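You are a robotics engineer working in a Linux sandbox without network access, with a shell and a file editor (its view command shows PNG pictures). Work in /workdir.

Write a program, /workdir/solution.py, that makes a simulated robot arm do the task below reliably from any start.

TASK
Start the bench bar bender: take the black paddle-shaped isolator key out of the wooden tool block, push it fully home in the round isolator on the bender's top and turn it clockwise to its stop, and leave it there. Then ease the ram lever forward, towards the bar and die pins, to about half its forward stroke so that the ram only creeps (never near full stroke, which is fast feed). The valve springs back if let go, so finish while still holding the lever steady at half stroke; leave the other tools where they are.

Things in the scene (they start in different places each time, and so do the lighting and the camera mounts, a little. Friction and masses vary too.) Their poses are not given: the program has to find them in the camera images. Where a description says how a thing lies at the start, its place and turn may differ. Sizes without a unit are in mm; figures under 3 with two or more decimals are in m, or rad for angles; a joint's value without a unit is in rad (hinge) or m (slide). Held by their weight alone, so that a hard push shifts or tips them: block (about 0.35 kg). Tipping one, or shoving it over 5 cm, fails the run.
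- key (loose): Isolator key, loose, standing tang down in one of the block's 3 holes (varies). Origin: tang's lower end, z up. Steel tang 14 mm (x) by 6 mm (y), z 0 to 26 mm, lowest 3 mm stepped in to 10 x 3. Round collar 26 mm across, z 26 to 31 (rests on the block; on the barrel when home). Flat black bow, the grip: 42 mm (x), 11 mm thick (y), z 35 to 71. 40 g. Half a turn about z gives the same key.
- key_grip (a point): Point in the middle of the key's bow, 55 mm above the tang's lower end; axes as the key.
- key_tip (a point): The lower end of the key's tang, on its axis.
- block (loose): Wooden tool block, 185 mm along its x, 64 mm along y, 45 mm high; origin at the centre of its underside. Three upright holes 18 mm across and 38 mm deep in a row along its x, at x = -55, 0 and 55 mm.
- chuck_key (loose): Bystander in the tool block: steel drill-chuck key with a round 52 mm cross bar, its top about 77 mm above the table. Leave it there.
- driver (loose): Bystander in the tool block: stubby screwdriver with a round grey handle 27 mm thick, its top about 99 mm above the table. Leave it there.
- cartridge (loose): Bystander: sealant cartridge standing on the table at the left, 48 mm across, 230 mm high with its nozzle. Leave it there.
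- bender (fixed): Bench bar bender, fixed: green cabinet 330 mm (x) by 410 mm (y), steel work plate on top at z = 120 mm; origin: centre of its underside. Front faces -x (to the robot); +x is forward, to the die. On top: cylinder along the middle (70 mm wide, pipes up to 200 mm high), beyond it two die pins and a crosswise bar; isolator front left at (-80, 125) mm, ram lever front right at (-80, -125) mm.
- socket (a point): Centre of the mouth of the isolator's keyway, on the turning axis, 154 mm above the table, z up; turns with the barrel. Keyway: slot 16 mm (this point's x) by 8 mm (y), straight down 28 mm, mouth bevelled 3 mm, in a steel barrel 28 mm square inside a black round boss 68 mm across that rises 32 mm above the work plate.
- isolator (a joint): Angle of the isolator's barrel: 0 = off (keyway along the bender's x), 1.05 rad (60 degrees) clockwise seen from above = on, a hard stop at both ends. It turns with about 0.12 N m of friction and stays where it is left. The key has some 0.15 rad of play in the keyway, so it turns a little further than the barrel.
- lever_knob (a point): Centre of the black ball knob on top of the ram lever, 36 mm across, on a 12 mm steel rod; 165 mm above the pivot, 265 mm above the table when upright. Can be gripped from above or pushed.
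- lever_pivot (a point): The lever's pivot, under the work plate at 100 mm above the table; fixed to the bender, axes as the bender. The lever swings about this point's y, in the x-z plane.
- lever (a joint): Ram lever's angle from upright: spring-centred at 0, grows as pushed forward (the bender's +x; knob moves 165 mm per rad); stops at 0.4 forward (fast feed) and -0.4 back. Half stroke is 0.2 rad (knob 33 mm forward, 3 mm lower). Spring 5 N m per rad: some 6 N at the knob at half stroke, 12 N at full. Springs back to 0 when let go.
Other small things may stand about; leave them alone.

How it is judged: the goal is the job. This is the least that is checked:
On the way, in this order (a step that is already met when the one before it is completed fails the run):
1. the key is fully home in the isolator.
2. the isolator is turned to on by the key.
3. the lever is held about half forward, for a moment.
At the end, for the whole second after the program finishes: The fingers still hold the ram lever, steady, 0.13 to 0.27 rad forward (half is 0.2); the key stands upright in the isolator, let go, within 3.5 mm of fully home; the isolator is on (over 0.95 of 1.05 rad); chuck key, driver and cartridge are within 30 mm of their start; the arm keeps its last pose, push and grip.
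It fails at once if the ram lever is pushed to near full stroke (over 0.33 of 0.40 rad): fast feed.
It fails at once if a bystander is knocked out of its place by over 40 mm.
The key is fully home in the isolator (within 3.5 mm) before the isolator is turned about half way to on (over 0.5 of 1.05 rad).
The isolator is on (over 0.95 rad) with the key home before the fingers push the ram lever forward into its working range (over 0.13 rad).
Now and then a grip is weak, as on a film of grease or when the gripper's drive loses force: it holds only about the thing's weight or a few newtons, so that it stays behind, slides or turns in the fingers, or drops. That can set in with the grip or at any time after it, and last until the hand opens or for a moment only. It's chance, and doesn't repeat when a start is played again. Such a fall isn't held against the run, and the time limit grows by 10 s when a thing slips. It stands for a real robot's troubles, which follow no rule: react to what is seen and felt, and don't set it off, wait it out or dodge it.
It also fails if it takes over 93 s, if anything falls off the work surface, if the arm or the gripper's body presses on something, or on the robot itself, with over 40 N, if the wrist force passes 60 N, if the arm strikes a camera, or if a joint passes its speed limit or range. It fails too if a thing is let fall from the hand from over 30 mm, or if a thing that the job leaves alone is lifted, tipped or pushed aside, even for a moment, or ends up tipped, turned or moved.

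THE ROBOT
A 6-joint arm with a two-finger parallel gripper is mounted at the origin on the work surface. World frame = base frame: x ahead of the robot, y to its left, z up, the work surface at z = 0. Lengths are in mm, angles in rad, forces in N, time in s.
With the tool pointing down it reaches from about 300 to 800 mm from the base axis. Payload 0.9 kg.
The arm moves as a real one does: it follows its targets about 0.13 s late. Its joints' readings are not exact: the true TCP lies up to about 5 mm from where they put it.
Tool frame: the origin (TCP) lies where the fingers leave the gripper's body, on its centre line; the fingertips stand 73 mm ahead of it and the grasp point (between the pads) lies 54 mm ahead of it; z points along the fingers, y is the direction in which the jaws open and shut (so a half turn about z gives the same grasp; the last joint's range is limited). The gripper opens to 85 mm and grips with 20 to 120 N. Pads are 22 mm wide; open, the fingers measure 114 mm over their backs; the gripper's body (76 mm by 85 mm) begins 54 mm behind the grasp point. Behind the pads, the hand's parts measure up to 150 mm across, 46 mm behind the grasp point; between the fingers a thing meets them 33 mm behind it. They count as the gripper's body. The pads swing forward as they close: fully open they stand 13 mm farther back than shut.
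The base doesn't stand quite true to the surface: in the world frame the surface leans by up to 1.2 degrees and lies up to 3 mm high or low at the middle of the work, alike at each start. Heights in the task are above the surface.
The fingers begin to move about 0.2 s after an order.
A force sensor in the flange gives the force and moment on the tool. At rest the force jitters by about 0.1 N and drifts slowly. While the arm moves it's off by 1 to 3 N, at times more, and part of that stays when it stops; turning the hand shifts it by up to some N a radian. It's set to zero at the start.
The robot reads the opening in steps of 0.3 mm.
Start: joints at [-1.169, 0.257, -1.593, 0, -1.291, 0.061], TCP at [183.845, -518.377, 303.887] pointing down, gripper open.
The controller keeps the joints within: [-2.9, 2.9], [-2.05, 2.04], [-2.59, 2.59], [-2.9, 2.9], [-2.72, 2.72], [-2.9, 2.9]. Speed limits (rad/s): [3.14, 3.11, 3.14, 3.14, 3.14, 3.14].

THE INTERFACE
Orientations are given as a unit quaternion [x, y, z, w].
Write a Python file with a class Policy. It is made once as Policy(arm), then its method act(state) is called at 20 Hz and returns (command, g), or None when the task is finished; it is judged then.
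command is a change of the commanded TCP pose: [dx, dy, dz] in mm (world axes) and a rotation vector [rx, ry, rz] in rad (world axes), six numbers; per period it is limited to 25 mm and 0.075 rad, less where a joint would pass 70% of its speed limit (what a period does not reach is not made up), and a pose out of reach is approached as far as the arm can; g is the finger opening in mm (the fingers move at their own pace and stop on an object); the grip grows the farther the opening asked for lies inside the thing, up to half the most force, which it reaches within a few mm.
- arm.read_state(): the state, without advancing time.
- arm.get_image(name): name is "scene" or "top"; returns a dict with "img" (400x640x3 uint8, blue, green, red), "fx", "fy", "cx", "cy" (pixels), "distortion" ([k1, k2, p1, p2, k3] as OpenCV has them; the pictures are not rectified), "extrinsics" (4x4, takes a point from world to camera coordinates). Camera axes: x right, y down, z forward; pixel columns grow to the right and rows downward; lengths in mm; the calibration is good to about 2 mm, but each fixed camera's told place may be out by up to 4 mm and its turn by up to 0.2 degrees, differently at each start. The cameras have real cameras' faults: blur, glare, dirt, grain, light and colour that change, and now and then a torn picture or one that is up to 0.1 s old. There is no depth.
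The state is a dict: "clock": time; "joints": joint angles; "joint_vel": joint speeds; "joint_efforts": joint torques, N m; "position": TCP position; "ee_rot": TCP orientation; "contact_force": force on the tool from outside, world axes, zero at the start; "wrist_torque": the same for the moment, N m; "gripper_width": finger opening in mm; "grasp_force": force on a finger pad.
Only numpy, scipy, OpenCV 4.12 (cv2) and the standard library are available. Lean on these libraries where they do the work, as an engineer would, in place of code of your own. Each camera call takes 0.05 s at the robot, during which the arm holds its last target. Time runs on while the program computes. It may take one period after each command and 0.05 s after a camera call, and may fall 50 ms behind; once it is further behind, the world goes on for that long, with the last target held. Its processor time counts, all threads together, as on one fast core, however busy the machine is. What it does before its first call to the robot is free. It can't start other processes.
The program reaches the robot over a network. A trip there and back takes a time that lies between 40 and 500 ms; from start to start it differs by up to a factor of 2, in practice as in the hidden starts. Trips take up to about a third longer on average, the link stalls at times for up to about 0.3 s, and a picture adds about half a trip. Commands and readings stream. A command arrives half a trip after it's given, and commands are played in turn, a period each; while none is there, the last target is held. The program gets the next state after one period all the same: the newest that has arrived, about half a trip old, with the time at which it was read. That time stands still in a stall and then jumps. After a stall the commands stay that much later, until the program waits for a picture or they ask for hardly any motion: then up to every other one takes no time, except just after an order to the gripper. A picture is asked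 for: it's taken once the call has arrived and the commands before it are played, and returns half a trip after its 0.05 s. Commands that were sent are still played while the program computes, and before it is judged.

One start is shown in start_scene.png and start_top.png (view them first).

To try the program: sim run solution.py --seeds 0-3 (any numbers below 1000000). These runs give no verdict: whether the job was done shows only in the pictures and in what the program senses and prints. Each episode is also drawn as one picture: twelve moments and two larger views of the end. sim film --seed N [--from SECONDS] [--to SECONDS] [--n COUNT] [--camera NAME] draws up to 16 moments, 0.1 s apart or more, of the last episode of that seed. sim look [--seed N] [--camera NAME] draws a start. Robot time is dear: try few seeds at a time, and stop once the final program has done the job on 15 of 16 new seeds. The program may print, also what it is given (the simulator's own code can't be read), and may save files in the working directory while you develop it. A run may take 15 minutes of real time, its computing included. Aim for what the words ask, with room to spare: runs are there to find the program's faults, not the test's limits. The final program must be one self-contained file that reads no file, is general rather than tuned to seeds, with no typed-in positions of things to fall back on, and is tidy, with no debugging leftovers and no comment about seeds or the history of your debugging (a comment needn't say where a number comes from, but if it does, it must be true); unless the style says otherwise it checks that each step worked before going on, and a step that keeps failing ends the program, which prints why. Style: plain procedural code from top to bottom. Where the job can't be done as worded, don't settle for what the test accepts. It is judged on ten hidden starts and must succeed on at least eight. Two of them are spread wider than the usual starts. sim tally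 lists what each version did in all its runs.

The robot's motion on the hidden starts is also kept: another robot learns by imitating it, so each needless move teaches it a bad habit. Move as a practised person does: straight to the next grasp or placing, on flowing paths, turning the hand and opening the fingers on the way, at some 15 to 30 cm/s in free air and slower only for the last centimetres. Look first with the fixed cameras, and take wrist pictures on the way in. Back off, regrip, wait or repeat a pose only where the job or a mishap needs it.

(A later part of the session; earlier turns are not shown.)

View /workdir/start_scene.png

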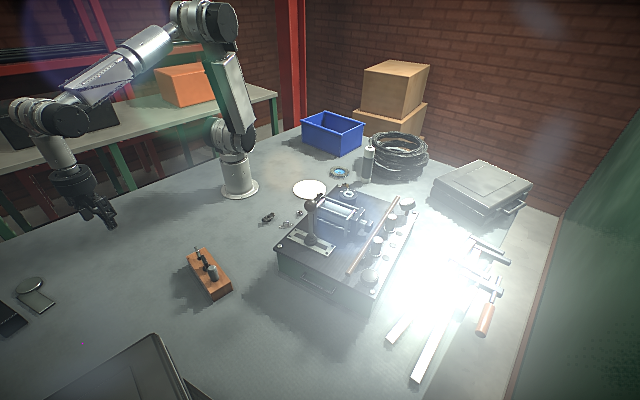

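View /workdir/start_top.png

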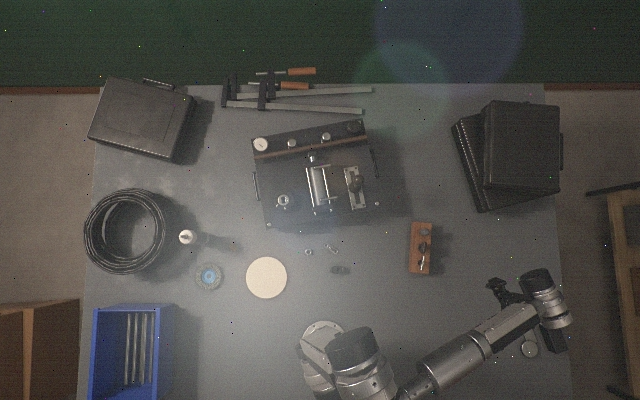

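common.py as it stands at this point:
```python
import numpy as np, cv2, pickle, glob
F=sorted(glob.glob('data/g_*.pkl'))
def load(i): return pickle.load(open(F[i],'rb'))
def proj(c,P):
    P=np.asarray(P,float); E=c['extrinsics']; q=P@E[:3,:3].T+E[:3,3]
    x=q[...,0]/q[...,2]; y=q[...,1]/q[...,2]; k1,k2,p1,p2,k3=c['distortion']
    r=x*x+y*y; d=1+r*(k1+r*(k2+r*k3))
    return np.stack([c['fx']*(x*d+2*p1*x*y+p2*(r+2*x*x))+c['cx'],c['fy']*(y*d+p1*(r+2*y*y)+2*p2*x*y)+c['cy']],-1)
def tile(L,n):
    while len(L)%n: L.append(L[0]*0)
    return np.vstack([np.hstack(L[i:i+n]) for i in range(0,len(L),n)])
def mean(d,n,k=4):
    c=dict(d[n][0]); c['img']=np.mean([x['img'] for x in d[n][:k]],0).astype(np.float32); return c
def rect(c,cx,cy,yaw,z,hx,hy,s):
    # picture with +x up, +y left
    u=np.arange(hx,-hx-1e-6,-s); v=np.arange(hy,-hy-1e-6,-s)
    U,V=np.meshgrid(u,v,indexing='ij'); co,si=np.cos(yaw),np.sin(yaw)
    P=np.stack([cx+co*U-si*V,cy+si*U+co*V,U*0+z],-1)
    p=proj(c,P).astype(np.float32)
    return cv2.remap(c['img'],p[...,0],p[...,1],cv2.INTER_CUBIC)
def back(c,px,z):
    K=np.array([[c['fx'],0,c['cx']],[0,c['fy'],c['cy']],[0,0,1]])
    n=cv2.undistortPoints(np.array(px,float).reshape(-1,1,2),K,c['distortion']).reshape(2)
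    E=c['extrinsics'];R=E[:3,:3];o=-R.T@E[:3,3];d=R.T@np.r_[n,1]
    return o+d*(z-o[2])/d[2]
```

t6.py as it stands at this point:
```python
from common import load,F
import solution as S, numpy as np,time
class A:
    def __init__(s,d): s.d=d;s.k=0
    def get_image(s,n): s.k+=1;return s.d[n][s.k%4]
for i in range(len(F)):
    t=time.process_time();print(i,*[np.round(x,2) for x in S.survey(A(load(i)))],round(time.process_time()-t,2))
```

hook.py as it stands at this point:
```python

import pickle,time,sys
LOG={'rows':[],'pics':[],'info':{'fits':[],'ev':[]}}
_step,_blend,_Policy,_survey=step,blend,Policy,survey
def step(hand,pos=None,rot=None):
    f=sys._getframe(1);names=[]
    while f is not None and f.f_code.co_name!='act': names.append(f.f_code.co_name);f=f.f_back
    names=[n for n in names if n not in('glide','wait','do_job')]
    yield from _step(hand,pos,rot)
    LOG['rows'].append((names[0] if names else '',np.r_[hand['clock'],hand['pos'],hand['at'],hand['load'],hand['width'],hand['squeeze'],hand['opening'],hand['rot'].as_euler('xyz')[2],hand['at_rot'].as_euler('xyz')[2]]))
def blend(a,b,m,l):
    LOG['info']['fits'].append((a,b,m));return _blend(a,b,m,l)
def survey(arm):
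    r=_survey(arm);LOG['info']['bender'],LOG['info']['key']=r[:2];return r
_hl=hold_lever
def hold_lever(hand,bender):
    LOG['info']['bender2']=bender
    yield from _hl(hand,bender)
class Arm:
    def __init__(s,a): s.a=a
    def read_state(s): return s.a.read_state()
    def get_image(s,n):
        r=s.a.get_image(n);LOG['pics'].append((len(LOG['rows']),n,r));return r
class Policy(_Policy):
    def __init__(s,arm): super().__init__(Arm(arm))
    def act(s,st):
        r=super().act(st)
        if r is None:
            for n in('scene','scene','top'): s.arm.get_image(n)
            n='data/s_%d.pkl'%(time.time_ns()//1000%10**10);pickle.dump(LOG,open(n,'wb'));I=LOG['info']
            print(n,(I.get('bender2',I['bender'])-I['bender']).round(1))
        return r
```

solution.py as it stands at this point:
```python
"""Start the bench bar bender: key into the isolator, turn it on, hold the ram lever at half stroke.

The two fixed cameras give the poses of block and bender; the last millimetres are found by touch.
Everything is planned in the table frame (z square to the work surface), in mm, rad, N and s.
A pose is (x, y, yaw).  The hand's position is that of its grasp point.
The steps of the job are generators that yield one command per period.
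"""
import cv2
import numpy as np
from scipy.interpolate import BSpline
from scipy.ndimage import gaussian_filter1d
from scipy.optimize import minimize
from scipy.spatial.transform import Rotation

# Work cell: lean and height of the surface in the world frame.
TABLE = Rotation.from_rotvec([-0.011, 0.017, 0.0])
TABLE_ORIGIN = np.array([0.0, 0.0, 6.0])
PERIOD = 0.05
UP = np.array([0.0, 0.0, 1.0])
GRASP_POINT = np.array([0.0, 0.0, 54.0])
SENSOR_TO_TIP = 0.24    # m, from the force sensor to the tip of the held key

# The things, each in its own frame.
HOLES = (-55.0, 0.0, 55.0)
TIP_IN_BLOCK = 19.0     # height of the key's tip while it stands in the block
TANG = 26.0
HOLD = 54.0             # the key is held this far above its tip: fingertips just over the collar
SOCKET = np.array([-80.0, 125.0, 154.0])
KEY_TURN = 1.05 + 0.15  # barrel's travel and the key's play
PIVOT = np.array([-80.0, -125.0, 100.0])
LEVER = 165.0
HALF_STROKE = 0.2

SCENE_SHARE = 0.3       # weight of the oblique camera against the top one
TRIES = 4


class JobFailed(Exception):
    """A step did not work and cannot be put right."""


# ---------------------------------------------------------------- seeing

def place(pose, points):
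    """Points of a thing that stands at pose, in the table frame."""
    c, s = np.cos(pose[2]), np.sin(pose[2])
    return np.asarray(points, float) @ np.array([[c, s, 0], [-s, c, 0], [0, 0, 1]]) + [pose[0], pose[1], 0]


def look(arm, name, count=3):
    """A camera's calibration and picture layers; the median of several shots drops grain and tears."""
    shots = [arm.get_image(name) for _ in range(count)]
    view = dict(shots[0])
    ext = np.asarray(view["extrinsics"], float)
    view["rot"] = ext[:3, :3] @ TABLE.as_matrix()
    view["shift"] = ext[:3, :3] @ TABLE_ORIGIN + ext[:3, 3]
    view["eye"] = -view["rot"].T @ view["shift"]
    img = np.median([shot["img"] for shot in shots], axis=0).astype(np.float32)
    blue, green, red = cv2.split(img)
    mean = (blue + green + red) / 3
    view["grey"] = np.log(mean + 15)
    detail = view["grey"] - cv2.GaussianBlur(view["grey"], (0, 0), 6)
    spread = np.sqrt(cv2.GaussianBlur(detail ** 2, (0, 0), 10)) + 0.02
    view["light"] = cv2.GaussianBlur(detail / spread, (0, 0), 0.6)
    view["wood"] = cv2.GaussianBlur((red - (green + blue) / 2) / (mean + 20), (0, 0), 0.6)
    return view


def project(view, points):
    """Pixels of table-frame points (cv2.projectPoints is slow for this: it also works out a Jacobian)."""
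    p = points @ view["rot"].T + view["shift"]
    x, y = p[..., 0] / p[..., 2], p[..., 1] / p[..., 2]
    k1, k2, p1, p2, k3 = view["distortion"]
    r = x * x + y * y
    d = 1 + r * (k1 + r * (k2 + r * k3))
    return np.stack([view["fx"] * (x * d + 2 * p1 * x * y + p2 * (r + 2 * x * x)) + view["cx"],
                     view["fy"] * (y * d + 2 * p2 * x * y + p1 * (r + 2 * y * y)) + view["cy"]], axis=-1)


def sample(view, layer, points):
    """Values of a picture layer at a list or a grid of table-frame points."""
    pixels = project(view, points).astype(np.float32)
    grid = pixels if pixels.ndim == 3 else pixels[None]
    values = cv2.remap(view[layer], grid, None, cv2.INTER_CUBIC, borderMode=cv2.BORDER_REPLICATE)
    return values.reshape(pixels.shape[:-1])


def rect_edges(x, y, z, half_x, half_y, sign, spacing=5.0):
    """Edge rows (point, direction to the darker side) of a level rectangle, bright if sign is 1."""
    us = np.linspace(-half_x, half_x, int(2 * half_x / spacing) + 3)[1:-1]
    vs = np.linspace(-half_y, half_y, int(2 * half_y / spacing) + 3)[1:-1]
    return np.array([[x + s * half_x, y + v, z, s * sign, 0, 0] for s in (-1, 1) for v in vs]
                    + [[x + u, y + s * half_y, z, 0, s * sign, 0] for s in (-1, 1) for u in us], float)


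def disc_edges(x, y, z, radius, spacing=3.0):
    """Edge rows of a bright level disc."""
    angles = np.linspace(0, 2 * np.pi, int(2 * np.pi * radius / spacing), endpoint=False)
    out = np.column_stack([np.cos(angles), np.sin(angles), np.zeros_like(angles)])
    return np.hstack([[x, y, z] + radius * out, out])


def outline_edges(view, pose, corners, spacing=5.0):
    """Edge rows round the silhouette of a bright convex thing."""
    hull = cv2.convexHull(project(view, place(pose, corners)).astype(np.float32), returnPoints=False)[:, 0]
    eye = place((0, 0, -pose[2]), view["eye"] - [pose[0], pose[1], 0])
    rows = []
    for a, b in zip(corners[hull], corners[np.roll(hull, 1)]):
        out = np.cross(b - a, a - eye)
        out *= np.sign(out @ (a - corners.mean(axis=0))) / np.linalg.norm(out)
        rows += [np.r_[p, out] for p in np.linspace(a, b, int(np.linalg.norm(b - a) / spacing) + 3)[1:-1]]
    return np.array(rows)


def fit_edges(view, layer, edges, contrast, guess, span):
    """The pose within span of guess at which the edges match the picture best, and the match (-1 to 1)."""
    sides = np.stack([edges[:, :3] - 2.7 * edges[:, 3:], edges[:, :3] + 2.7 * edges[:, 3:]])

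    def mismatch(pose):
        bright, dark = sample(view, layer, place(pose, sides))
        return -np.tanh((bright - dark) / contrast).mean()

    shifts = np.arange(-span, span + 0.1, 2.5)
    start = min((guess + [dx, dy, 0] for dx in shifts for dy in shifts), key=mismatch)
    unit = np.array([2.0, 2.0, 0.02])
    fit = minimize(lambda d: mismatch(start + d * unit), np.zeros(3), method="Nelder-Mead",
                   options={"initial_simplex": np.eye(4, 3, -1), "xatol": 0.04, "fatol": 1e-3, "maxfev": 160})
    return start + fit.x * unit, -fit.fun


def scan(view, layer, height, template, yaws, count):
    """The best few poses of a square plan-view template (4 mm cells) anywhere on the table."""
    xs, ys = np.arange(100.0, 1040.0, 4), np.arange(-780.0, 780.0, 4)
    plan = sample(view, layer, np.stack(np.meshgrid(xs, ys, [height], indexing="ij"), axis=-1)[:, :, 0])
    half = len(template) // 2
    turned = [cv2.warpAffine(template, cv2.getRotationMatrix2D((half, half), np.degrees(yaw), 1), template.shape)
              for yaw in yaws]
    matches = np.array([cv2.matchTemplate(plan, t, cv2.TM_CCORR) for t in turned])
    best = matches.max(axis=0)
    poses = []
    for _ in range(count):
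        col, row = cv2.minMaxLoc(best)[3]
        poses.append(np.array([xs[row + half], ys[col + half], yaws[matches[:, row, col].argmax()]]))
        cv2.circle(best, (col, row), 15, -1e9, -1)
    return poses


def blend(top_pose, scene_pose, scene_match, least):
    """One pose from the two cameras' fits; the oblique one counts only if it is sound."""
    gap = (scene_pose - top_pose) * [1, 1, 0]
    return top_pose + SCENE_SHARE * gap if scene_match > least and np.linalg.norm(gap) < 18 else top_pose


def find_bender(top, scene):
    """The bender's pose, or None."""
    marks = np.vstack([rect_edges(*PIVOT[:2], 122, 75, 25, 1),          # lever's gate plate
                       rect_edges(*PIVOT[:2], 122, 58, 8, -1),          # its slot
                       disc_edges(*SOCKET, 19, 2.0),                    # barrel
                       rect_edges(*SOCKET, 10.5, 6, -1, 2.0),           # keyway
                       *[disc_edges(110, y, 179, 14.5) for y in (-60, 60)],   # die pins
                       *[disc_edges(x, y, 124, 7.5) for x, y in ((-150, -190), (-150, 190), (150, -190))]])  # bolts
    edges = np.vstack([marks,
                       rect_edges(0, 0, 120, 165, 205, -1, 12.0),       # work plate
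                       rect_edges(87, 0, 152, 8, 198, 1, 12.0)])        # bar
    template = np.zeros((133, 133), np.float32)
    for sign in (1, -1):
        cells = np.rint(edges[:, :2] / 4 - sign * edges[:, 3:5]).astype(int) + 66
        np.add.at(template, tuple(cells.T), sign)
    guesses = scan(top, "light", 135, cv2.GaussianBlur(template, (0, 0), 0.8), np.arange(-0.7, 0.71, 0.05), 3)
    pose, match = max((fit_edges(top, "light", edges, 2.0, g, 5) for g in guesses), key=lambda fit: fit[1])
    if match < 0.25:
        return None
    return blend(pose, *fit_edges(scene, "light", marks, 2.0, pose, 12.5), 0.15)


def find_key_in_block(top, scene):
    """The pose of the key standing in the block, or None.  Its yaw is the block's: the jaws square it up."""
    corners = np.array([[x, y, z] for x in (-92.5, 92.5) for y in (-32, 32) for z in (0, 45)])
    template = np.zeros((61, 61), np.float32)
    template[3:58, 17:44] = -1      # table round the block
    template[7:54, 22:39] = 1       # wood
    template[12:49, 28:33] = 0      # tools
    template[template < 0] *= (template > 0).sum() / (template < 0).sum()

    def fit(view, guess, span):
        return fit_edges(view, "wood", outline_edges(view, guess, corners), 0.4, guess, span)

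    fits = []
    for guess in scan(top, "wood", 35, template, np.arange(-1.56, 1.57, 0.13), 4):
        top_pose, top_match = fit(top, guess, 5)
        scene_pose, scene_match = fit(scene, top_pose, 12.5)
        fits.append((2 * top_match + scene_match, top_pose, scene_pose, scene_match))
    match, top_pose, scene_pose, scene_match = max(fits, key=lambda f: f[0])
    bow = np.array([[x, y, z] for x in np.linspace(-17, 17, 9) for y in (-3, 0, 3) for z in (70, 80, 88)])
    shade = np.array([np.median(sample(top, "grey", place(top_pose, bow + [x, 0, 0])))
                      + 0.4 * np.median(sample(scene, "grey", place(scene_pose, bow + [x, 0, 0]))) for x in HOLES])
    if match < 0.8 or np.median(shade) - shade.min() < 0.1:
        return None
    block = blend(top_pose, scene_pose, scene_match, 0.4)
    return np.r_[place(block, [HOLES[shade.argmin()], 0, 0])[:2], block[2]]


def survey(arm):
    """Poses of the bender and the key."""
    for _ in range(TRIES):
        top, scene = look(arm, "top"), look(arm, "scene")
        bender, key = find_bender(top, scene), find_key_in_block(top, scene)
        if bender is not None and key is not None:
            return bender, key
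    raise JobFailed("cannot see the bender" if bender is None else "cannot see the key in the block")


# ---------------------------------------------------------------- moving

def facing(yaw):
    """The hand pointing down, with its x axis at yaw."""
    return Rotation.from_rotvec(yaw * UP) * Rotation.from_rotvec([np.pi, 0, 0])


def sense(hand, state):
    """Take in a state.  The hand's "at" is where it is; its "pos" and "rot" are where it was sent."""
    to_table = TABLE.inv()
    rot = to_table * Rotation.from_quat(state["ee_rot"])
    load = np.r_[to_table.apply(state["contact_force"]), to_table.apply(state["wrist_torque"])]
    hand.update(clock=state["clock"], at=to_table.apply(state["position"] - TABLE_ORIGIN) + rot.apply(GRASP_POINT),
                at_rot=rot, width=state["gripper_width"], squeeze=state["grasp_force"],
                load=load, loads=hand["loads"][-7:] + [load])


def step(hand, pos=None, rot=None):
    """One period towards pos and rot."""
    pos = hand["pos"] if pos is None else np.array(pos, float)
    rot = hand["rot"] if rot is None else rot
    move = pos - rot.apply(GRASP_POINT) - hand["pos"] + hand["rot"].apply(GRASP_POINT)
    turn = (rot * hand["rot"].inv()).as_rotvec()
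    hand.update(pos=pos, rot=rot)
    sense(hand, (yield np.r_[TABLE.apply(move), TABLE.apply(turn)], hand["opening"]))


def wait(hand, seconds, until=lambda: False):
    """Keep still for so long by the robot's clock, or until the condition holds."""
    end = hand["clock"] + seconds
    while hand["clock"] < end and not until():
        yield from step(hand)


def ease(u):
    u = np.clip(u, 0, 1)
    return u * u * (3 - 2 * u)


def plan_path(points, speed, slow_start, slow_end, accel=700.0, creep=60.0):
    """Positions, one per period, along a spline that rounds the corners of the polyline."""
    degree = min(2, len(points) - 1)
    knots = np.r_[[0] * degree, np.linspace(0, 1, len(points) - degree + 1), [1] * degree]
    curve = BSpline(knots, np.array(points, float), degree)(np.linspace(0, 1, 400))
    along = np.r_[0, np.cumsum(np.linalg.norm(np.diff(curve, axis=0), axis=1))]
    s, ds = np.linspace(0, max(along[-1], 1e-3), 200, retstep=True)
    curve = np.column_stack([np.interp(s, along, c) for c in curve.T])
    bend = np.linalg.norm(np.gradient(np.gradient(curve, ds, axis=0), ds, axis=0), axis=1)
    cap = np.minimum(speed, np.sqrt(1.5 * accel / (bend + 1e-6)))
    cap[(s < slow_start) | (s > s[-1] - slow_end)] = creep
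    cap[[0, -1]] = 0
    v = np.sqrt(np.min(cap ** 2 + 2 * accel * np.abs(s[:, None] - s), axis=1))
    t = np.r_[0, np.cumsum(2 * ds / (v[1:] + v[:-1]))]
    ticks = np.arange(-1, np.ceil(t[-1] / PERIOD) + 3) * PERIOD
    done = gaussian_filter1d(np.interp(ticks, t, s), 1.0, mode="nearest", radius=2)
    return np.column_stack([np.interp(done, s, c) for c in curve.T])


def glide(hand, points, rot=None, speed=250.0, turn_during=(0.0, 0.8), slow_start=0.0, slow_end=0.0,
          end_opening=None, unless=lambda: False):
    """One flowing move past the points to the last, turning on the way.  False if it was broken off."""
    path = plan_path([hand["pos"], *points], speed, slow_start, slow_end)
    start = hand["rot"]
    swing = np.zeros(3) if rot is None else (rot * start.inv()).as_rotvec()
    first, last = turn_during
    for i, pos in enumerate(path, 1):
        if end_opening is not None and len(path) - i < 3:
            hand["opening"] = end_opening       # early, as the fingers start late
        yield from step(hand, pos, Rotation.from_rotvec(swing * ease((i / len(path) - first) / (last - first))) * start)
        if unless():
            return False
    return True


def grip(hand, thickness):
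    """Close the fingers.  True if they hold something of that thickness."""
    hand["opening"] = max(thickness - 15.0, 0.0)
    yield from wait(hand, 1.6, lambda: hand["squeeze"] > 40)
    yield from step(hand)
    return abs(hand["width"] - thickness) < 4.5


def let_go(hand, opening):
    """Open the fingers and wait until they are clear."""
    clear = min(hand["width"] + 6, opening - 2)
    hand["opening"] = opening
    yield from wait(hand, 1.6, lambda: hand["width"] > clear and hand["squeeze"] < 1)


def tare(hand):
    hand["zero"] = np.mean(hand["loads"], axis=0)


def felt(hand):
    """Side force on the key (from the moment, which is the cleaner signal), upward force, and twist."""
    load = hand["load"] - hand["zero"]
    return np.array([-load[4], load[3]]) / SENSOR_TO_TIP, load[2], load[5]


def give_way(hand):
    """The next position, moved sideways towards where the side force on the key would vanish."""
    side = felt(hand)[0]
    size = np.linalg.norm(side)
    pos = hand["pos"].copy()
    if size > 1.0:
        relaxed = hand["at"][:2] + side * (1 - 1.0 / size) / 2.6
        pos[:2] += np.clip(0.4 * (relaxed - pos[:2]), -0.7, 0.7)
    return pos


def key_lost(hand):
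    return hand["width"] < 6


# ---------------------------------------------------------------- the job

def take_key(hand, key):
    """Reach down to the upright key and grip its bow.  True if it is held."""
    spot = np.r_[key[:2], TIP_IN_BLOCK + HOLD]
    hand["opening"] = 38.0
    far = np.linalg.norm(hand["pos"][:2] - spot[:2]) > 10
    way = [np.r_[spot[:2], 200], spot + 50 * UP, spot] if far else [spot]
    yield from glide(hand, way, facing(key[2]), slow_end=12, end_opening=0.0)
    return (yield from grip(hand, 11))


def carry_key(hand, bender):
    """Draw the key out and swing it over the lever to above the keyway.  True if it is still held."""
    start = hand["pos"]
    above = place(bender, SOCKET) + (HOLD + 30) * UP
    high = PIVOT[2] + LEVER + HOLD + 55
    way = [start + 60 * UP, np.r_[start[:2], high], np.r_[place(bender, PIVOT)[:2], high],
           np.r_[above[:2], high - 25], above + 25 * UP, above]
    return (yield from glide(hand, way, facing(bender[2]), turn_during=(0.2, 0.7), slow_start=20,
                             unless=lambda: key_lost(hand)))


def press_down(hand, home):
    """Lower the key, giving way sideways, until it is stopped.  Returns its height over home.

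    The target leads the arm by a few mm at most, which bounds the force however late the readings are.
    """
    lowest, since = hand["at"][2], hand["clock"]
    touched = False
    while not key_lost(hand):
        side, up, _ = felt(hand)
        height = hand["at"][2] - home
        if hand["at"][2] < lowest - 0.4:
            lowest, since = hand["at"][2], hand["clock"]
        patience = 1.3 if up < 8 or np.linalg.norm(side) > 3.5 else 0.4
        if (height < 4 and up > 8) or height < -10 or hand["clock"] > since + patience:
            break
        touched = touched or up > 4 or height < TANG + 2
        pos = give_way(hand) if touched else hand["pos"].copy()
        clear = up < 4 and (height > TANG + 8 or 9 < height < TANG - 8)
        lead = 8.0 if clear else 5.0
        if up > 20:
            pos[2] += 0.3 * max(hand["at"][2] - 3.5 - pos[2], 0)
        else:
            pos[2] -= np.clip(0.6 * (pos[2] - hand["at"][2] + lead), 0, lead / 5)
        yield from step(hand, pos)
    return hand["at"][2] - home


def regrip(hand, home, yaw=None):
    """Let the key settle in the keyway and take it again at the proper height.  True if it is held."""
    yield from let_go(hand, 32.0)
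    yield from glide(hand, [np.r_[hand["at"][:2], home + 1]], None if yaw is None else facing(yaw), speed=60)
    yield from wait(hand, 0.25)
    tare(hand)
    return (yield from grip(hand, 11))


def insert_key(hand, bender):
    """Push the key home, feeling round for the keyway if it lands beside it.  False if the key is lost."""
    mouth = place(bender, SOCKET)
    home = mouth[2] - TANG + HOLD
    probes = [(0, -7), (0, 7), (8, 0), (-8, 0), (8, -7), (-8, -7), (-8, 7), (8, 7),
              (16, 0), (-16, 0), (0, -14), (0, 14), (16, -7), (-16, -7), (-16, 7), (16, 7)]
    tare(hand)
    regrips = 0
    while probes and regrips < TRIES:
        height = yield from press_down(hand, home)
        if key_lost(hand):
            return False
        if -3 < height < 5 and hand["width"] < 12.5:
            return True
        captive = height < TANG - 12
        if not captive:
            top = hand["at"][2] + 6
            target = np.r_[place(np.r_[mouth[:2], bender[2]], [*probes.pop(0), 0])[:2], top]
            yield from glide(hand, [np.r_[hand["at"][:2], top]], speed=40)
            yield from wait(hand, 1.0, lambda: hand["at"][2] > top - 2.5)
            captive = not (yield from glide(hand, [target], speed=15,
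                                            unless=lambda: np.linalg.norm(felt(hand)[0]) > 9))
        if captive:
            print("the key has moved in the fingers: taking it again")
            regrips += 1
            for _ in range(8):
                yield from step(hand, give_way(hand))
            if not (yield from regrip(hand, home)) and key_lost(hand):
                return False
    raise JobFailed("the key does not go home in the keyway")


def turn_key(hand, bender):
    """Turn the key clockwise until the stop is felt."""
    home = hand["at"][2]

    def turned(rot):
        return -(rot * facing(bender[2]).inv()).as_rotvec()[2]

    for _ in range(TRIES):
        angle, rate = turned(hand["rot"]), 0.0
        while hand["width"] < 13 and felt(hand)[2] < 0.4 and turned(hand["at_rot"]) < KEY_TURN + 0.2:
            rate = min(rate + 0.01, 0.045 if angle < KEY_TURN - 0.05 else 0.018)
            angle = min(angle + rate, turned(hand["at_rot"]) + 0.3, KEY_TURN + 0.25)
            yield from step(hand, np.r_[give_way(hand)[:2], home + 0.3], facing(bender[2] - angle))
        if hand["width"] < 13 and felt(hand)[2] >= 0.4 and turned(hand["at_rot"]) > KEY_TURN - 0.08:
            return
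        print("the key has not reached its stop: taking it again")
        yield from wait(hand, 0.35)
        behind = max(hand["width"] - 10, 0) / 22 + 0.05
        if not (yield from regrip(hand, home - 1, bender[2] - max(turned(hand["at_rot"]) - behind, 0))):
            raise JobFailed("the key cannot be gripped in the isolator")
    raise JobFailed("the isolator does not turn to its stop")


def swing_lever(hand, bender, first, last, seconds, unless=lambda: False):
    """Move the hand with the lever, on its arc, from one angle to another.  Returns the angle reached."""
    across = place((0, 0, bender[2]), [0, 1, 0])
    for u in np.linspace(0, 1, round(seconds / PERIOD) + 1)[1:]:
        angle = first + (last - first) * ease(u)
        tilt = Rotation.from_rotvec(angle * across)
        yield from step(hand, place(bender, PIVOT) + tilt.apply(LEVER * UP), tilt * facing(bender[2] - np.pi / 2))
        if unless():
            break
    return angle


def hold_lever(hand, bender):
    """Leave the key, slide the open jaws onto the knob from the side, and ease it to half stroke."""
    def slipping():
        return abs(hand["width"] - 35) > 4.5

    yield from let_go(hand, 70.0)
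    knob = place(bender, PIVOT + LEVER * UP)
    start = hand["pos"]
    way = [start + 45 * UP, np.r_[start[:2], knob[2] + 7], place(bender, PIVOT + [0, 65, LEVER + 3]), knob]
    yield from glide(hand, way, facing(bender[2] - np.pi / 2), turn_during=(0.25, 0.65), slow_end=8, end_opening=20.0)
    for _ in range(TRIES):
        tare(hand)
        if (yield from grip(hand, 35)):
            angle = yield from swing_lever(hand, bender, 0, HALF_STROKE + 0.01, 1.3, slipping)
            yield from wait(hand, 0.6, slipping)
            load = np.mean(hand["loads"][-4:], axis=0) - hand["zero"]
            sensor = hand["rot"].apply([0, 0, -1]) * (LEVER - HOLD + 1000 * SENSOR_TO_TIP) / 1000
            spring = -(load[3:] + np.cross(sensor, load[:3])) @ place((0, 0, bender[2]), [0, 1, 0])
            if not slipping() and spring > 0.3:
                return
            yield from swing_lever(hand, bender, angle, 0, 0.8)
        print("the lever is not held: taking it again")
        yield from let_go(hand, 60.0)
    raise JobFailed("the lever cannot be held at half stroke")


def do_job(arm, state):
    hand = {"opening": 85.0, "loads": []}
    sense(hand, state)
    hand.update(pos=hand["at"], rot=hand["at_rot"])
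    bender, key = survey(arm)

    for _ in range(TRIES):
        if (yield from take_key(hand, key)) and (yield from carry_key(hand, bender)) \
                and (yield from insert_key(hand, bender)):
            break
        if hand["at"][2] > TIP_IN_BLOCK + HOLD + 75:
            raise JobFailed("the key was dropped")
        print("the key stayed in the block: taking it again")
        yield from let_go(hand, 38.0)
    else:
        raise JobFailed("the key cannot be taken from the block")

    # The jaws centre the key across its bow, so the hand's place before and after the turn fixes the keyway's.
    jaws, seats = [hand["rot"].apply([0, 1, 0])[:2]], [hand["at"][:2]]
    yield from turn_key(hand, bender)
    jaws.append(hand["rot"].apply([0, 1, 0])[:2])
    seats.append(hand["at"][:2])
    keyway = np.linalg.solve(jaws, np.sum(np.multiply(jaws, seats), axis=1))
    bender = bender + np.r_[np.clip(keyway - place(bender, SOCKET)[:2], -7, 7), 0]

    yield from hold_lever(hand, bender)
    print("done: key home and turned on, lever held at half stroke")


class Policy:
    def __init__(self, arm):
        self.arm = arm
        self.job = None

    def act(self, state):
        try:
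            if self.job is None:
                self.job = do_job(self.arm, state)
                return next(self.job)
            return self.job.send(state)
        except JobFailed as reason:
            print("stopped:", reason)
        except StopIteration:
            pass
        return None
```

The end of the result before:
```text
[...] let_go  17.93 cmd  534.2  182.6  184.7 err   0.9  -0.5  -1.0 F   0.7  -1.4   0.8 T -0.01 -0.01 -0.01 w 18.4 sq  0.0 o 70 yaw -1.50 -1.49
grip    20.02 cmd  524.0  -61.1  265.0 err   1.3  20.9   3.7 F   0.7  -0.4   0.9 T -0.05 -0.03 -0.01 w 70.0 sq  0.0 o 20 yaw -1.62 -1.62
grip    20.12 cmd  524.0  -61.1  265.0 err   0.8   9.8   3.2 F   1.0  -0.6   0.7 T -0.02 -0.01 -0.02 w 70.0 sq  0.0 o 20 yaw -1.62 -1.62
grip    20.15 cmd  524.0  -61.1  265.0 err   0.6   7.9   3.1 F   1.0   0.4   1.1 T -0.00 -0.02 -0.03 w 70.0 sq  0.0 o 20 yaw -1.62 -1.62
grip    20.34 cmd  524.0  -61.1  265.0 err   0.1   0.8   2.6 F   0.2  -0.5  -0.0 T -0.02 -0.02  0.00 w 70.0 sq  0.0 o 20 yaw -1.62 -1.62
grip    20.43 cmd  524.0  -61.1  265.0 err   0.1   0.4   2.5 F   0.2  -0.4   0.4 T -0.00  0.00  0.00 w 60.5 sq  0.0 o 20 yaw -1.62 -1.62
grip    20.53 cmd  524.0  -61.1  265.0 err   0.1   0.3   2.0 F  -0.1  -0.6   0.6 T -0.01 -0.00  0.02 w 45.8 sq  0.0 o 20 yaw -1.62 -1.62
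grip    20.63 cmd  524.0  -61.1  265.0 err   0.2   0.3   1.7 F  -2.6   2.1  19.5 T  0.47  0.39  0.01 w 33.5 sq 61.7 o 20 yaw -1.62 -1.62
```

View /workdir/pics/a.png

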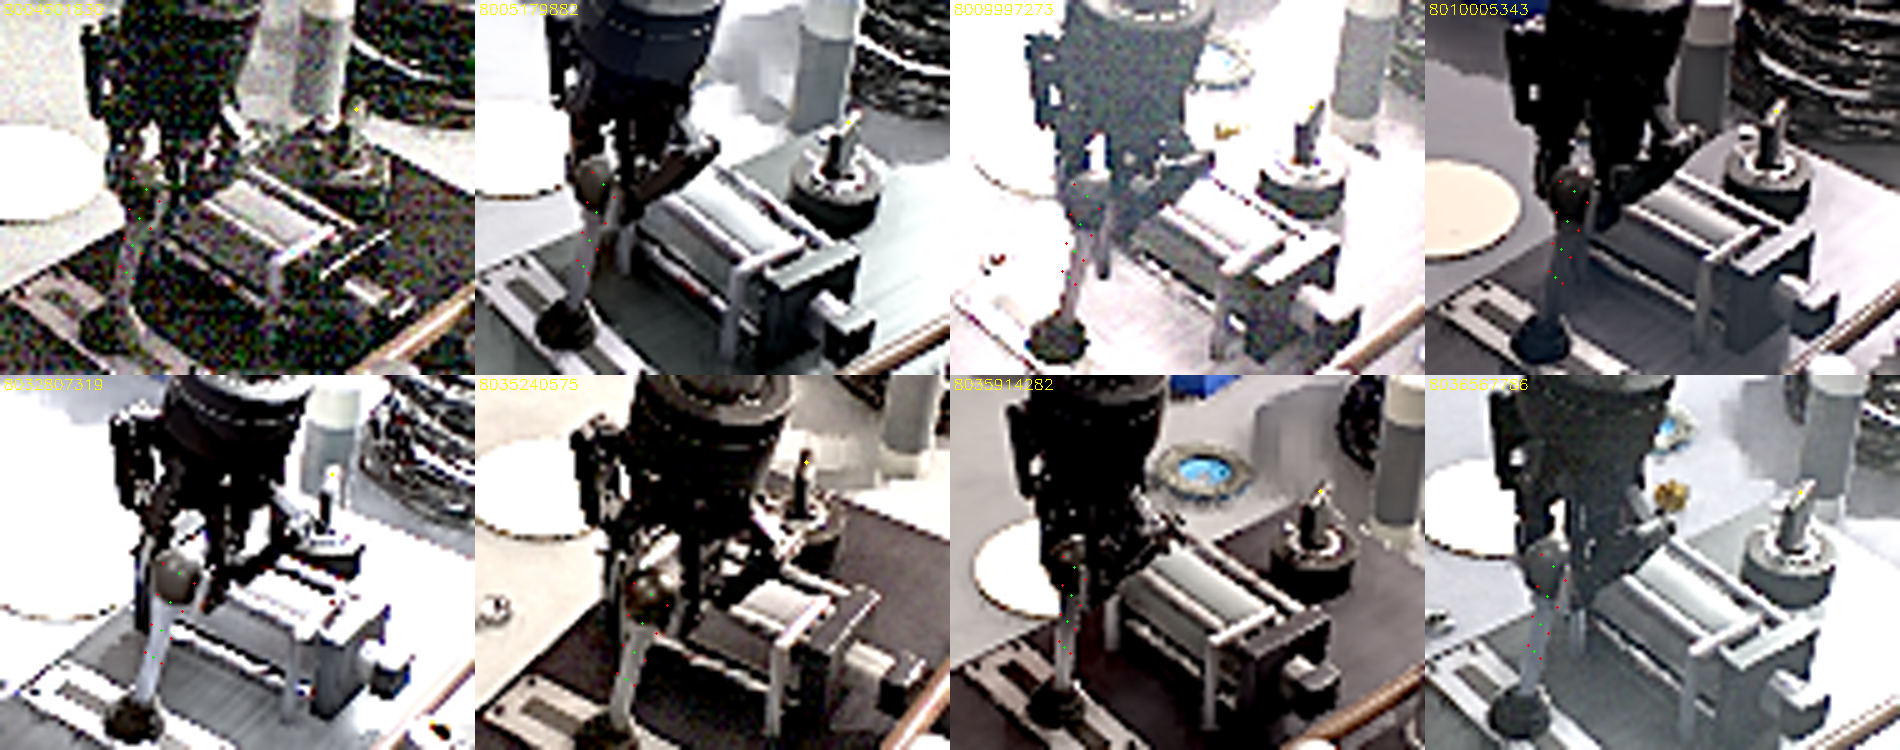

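```bash
cd /workdir; python3 - <<'E'
s=open('solution.py').read()
def rep(a,b):
    global s
    assert s.count(a)==1,a
    s=s.replace(a,b)
def between(a,b,new):
    global s
    i=s.index(a);j=s.index(b,i);s=s[:i]+new+s[j:]
rep('''# Work cell: lean and height of the surface in the world frame.
''','''# Work cell calibration: the surface's lean and height, and the pose of the cameras' frame in the arm's.
''')
rep('''TABLE_ORIGIN = np.array([0.0, 0.0, 6.0])
''','''TABLE_ORIGIN = np.array([0.0, 0.0, 6.0])
HAND_EYE = np.array([1.2, 0.4, -0.005])

''')
rep('''SCENE_SHARE = 0.3       # weight of the oblique camera against the top one
''','''TRUST = np.array([[0.7, 0.7, 0.9], [0.3, 0.3, 0.1]])    # in the top and the scene camera, for x, y and yaw
''')
between('def blend(','def find_bender','''def locate(guesses, fit, poor, good):
    """Fit each guess in both cameras and keep the best.  Returns each camera's pose and weight (0 to 1).

    fit(camera, guess, span) gives a pose and a match; poor and good are each camera's limits for the match.
    """
    results = []
    for camera, guess in guesses:
        own = fit(camera, guess, 5)
        other = fit(1 - camera, own[0], 12.5)
        poses, matches = zip(*((other, own) if camera else (own, other)))
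        quality = (np.array(matches) - poor) / np.subtract(good, poor)
        results.append((np.maximum(quality, 0).sum(), np.array(poses), np.clip(quality, 0, 1)))
    return max(results, key=lambda result: result[0])[1:]


def blend(poses, weights):
    """One pose, in the arm's terms, from the two cameras' poses."""
    x, y, yaw = np.average(poses, axis=0, weights=TRUST * weights[:, None])
    return np.r_[place(HAND_EYE, [x, y, 0])[:2], yaw + HAND_EYE[2]]


''')
rep("def find_bender(top, scene):","def find_bender(views):")
between('    guesses = scan(top, "light"','def find_key_in_block','''    template = cv2.GaussianBlur(template, (0, 0), 0.8)
    guesses = [(camera, pose) for camera, view in enumerate(views)
               for pose in scan(view, "light", 135, template, np.arange(-0.7, 0.71, 0.05), 2)]

    def fit(camera, guess, span):
        return fit_edges(views[camera], "light", marks if camera else edges, 2.0, guess, span)

    poses, weights = locate(guesses, fit, poor=(0.18, 0.18), good=(0.38, 0.38))
    return blend(poses, weights) if weights.sum() > 0.5 else None


''')
rep("def find_key_in_block(top, scene):","def find_key_in_block(views):")
between('\n    def fit(view, guess, span):','# ---------------------------------------------------------------- moving','''    guesses = [(camera, pose) for camera, view in enumerate(views)
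               for pose in scan(view, "wood", 35, template, np.arange(-1.56, 1.57, 0.13), 3)]

    def fit(camera, guess, span):
        view = views[camera]
        return fit_edges(view, "wood", outline_edges(view, guess, corners), 0.4, guess, span)

    poses, weights = locate(guesses, fit, poor=(0.1, 0.3), good=(0.35, 0.65))
    bow = np.array([[x, y, z] for x in np.linspace(-17, 17, 9) for y in (-3, 0, 3) for z in (70, 80, 88)])
    shades = [[np.median(sample(view, "grey", place(pose, bow + [x, 0, 0]))) for x in HOLES]
              for view, pose in zip(views, poses)]
    shade = (TRUST[:, 0] * weights) @ shades
    if weights.sum() < 0.75 or np.median(shade) - shade.min() < 0.06:
        return None
    block = blend(poses, weights)
    return np.r_[place(block, [HOLES[shade.argmin()], 0, 0])[:2], block[2]]


def survey(arm):
    """Poses of the bender and the key."""
    for _ in range(TRIES):
        views = look(arm, "top"), look(arm, "scene")
        bender, key = find_bender(views), find_key_in_block(views)
        if bender is not None and key is not None:
            return bender, key
    raise JobFailed("cannot see the bender" if bender is None else "cannot see the key in the block")


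''')
between('def grip(hand','def let_go','')
rep('def tare(hand):','''def grip(hand, thickness):
    """Close the fingers, anew if they press too weakly.  True if they hold something of that thickness firmly."""
    for _ in range(TRIES):
        hand["opening"] = max(thickness - 15.0, 0.0)
        yield from wait(hand, 1.6, lambda: hand["squeeze"] > 40)
        yield from step(hand)
        if hand["squeeze"] > 30 or hand["width"] < thickness - 4.5:
            return abs(hand["width"] - thickness) < 4.5
        print("the grip is weak: closing again")
        yield from let_go(hand, thickness + 20.0)
    return False


def tare(hand):
    """Take the last few readings as the unloaded sensor's."""''')
between('def take_key','def carry_key','''def take_key(hand, key):
    """Reach down to the upright key and grip its bow.  True if it is held."""
    spot = np.r_[key[:2], TIP_IN_BLOCK + HOLD]
    hand["opening"] = 38.0
    if np.linalg.norm(hand["pos"][:2] - spot[:2]) > 30:
        yield from glide(hand, [np.r_[spot[:2], 200], spot + 50 * UP, spot], facing(key[2]),
                         slow_end=12, end_opening=0.0)
    elif not (yield from lower_open_hand(hand, spot, facing(key[2]))):
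        return False
    return (yield from grip(hand, 11))


''')
rep('''def key_lost(hand):
    return hand["width"] < 6
''','''def key_lost(hand):
    return hand["width"] < 6


def lower_open_hand(hand, spot, rot):
    """Bring the open fingers down round a key that has slipped.  False if they meet something on the way."""
    tare(hand)
    way = [np.r_[spot[:2], min(spot[2] + 40, hand["at"][2])], spot]
    if (yield from glide(hand, way, rot, speed=150, slow_end=40, creep=30, unless=lambda: felt(hand)[1] > 8)):
        yield from wait(hand, 0.3)
        return True
    yield from glide(hand, [hand["at"] + 3 * UP])
    return False
''')
rep("def plan_path(points, speed, slow_start, slow_end, accel=700.0, creep=60.0):","def plan_path(points, speed, slow_start, slow_end, creep, accel=700.0):")
rep("] = creep\n","] = min(creep, speed)\n")
rep('''          end_opening=None, unless''','''          creep=60.0, end_opening=None, unless''')
rep("speed, slow_start, slow_end)\n    start","speed, slow_start, slow_end, creep)\n    start")
rep('''    way = [start + 60 * UP, np.r_[start[:2], high], np.r_[place(bender, PIVOT)[:2], high],
''','''    crest = start[:2] * min(1.0, 600 / np.linalg.norm(start[:2]))       # the arm reaches less far up there
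    way = [start + 60 * UP, start + 130 * UP, np.r_[crest, high], np.r_[place(bender, PIVOT)[:2], high],
''')
rep('''        if (height < 4 and up > 8) or height < -10 or hand["clock"] > since + patience:
''','''        if height < 4 and up > 8:
            patience = 0.12
        if height < -12 or hand["clock"] > since + patience:
''')
rep("lead = 8.0 if clear","lead = 9.0 if clear")
rep("height > TANG + 8 or 9 < height < TANG - 8","height > TANG + 7 or 8 < height < TANG - 8")
between('def regrip','def insert_key','''def regrip(hand, home, yaw):
    """Let the key settle in the keyway and take it again at the proper height."""
    yield from let_go(hand, 34.0)
    if (yield from lower_open_hand(hand, np.r_[hand["at"][:2], home], facing(yaw))):
        tare(hand)
        if (yield from grip(hand, 11)):
            return
    raise JobFailed("the key is not standing in the isolator")


''')
rep('''lands beside it.  False if the key is lost."""''','''lands beside it."""''')
rep("home = mouth[2] - TANG + HOLD\n","home = mouth[2] - TANG + HOLD + 1.5     # the arm stops a little high when it takes the key\n")
rep('''        if key_lost(hand):
            return False
        if -3 < height < 5 and hand["width"] < 12.5:
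            return True
        captive = height < TANG - 12
''','''        if abs(height) < 3.5 and not key_lost(hand) and hand["width"] < 12.5:
            return
        captive = height < TANG - 12 or key_lost(hand)
''')
rep('''            if not (yield from regrip(hand, home)) and key_lost(hand):
                return False
''','''            yield from regrip(hand, home, bender[2])
''')
rep('''            rate = min(rate + 0.01, 0.045 if angle < KEY_TURN - 0.05 else 0.018)
            angle = min(angle + rate, turned(hand["at_rot"]) + 0.3, KEY_TURN + 0.25)
''','''            rate = min(rate + 0.01, 0.045, max(0.2 * (KEY_TURN + 0.1 - angle), 0.005))
            angle = min(angle + rate, turned(hand["at_rot"]) + 0.4, KEY_TURN + 0.25)
''')
rep('''        if not (yield from regrip(hand, home - 1, bender[2] - max(turned(hand["at_rot"]) - behind, 0))):
            raise JobFailed("the key cannot be gripped in the isolator")
''','''        yield from regrip(hand, home, bender[2] - np.clip(turned(hand["at_rot"]) - behind, 0, KEY_TURN - 0.1))
''')
between('    bender, key = survey(arm)\n','    # The jaws centre','''    lookout = hand["pos"], hand["rot"]
    bender, key = survey(arm)

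    for _ in range(TRIES):
        if not (yield from take_key(hand, key)):
            print("the fingers missed the key: looking again")
            yield from let_go(hand, 38.0)
            yield from glide(hand, [hand["pos"] + 60 * UP, np.r_[hand["pos"][:2], lookout[0][2]], lookout[0]],
                             lookout[1], turn_during=(0.3, 0.9))
            bender, key = survey(arm)
        elif (yield from carry_key(hand, bender)):
            break
        elif np.linalg.norm(hand["at"][:2] - key[:2]) < 10:
            print("the key slipped out over the block: taking it again")
            yield from let_go(hand, 38.0)
        else:
            raise JobFailed("the key fell from the fingers on the way to the isolator")
    else:
        raise JobFailed("the key cannot be taken from the block")

    yield from insert_key(hand, bender)

''')
open('solution.py','w').write(s)
h=open('hook.py').read()
h=h.replace('''def blend(a,b,m,l):
    LOG['info']['fits'].append((a,b,m));return _blend(a,b,m,l)''','''def blend(p,w):
    LOG['info']['fits'].append((p[0],p[1],w));return _blend(p,w)''').replace("        r=super().act(st)\n","        LOG.setdefault('q',[]).append(np.r_[st['joints'],st['position'],st['ee_rot']]);r=super().act(st)\n")
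open('hook.py','w').write(h)
E
cat > t6.py <<'E'
from common import load,F,proj
import solution as S, numpy as np,time,cv2
np.set_printoptions(precision=2,suppress=True,linewidth=200)
rng=np.random.default_rng(0)
class A:
    def __init__(s,d,f=None): s.d=d;s.k=0;s.f=f
    def get_image(s,n):
        s.k+=1;r=dict(s.d[n][s.k%4])
        if s.f: r['img']=s.f(n,r)
        return r
Y,X=np.mgrid[:400,:640]
def glare(cam,P,amp,sig):
    def f(n,r):
        if n!=cam: return r['img']
        c=proj(r,P);g=amp*np.exp(-((X-c[0])**2+(Y-c[1])**2)/2/sig**2)
        return ((( r['img']/255.)**2.2+g[...,None]).clip(0,1)**(1/2.2)*255+rng.normal(0,3,(400,640,3))).clip(0,255).astype('u1')
    return f
for i in range(len(F)):
    d=load(i);t=time.process_time();b,k=S.survey(A(d));o=[]
    t=time.process_time()-t
    for cam,amp in (('top',.7),('top',1.5),('scene',1.5)):
      for P in ([b[0],b[1],120],[k[0],k[1],45]):
        try:
            b2,k2=S.survey(A(d,glare(cam,P,amp,60)));o.append('%4.1f/%4.1f'%(np.linalg.norm((S.place(b2,S.SOCKET)-S.place(b,S.SOCKET))),np.linalg.norm((k2-k)[:2])))
        except S.JobFailed as e: o.append('   none  ')
    print(i,b,k,'%.2f'%t,*o,flush=True)
# the example start, with borrowed calibration
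d=load(0)
for n in('top','scene'): d[n]=[dict(d[n][0],img=cv2.imread('start_%s.png'%n))]*4
_l=S.locate
def loc(*a,**k):
    r=_l(*a,**k);print(r);return r
S.locate=loc
b,k=S.survey(A(d));print(proj(d['top'][0],S.place(b,S.SOCKET)),proj(d['top'][0],[k[0],k[1],80]))
E
python3 t6.py
```

```text
0 [607.26 133.7    0.17] [ 422.86 -410.41   -0.08] 0.30  0.1/ 0.4  0.1/ 6.4    none    0.1/ 6.7  2.3/ 0.0  0.1/ 2.8
1 [616.3   50.68  -0.2 ] [ 613.13 -333.96   -0.14] 0.30  0.3/ 0.2    none      none      none    1.2/ 0.9  0.1/ 1.1
2 [633.52 113.6   -0.09] [ 450.46 -429.49   -0.38] 0.29  0.1/ 0.4  0.1/ 1.9  1.1/ 1.3  0.0/ 1.9  0.2/ 0.2  0.1/ 0.7
3 [642.15  80.25  -0.18] [ 500.53 -296.15    0.21] 0.28  0.4/ 2.1  0.0/ 3.4    none    0.1/ 3.4  1.1/ 1.2  0.0/ 1.4
4 [583.55  54.9   -0.17] [ 425.86 -215.46   -0.02] 0.30  0.3/ 1.4  0.1/ 3.8    none    0.8/ 3.8  1.6/ 1.7  0.1/ 1.7
5 [567.61  43.79   0.03] [ 372.67 -414.07   -0.25] 0.31  0.3/ 0.2  0.1/ 2.8  2.7/ 1.0  0.1/ 2.8  1.0/ 0.4  0.1/ 1.4
6 [607.43  58.04  -0.05] [ 550.94 -360.2    -0.21] 0.32  0.2/ 1.3    none      none      none    0.4/ 0.7  0.2/ 1.4
7 [588.56 133.06   0.11] [ 495.27 -376.19   -0.44] 0.32  0.5/ 0.8  0.1/ 3.9    none    0.3/ 3.9  0.2/ 0.0  0.7/ 1.8
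8 [640.07  54.42   0.1 ] [ 530.36 -257.57    0.24] 0.34  0.1/ 1.1    none    3.8/ 1.5    none    1.8/ 2.1  0.0/ 2.1
9 [615.   125.04  -0.11] [ 417.9  -345.94   -0.29] 0.31  0.4/ 0.8    none      none      none    1.5/ 1.7  0.0/ 2.3
10 [567.8   76.93  -0.2 ] [ 493.39 -383.66   -0.64] 0.30    none    0.1/107.6    none    0.2/107.6  1.7/ 1.4    none  
11 [643.26  45.04  -0.15] [ 352.37 -420.05    0.33] 0.30  0.3/ 1.3    none      none      none    1.8/ 0.6  0.1/ 1.8
12 [641.03 122.03  -0.1 ] [ 390.62 -281.27   -0.18] 0.29  0.3/ 0.3  0.1/ 3.3  3.9/ 1.5  0.2/ 3.3  1.9/ 0.2  0.1/ 1.4
13 [584.6  132.77  -0.14] [ 492.88 -303.43    0.1 ] 0.33  0.0/ 1.6  0.0/ 4.9  7.4/ 1.7  0.1/ 4.9  2.9/ 1.1  0.1/ 2.1
14 [634.48  64.62   0.14] [ 560.1  -291.89    0.66] 0.31    none      none      none      none    1.1/ 2.0  0.0/ 2.0
15 [623.27 115.25  -0.19] [ 386.15 -279.49   -0.44] 0.31  0.3/ 1.8  0.1/ 2.5  2.6/ 2.0  0.2/ 2.6  0.7/ 0.5  0.1/ 1.2
(array([[595.74,  23.43,   0.21],
       [609.84,  29.63,   0.23]]), array([1., 0.]))
(array([[ 336.44, -372.97,   -0.08],
       [ 337.46, -376.15,   -0.11]]), array([0.77, 0.48]))
[284.09 200.08] [424.78 248.06]
```

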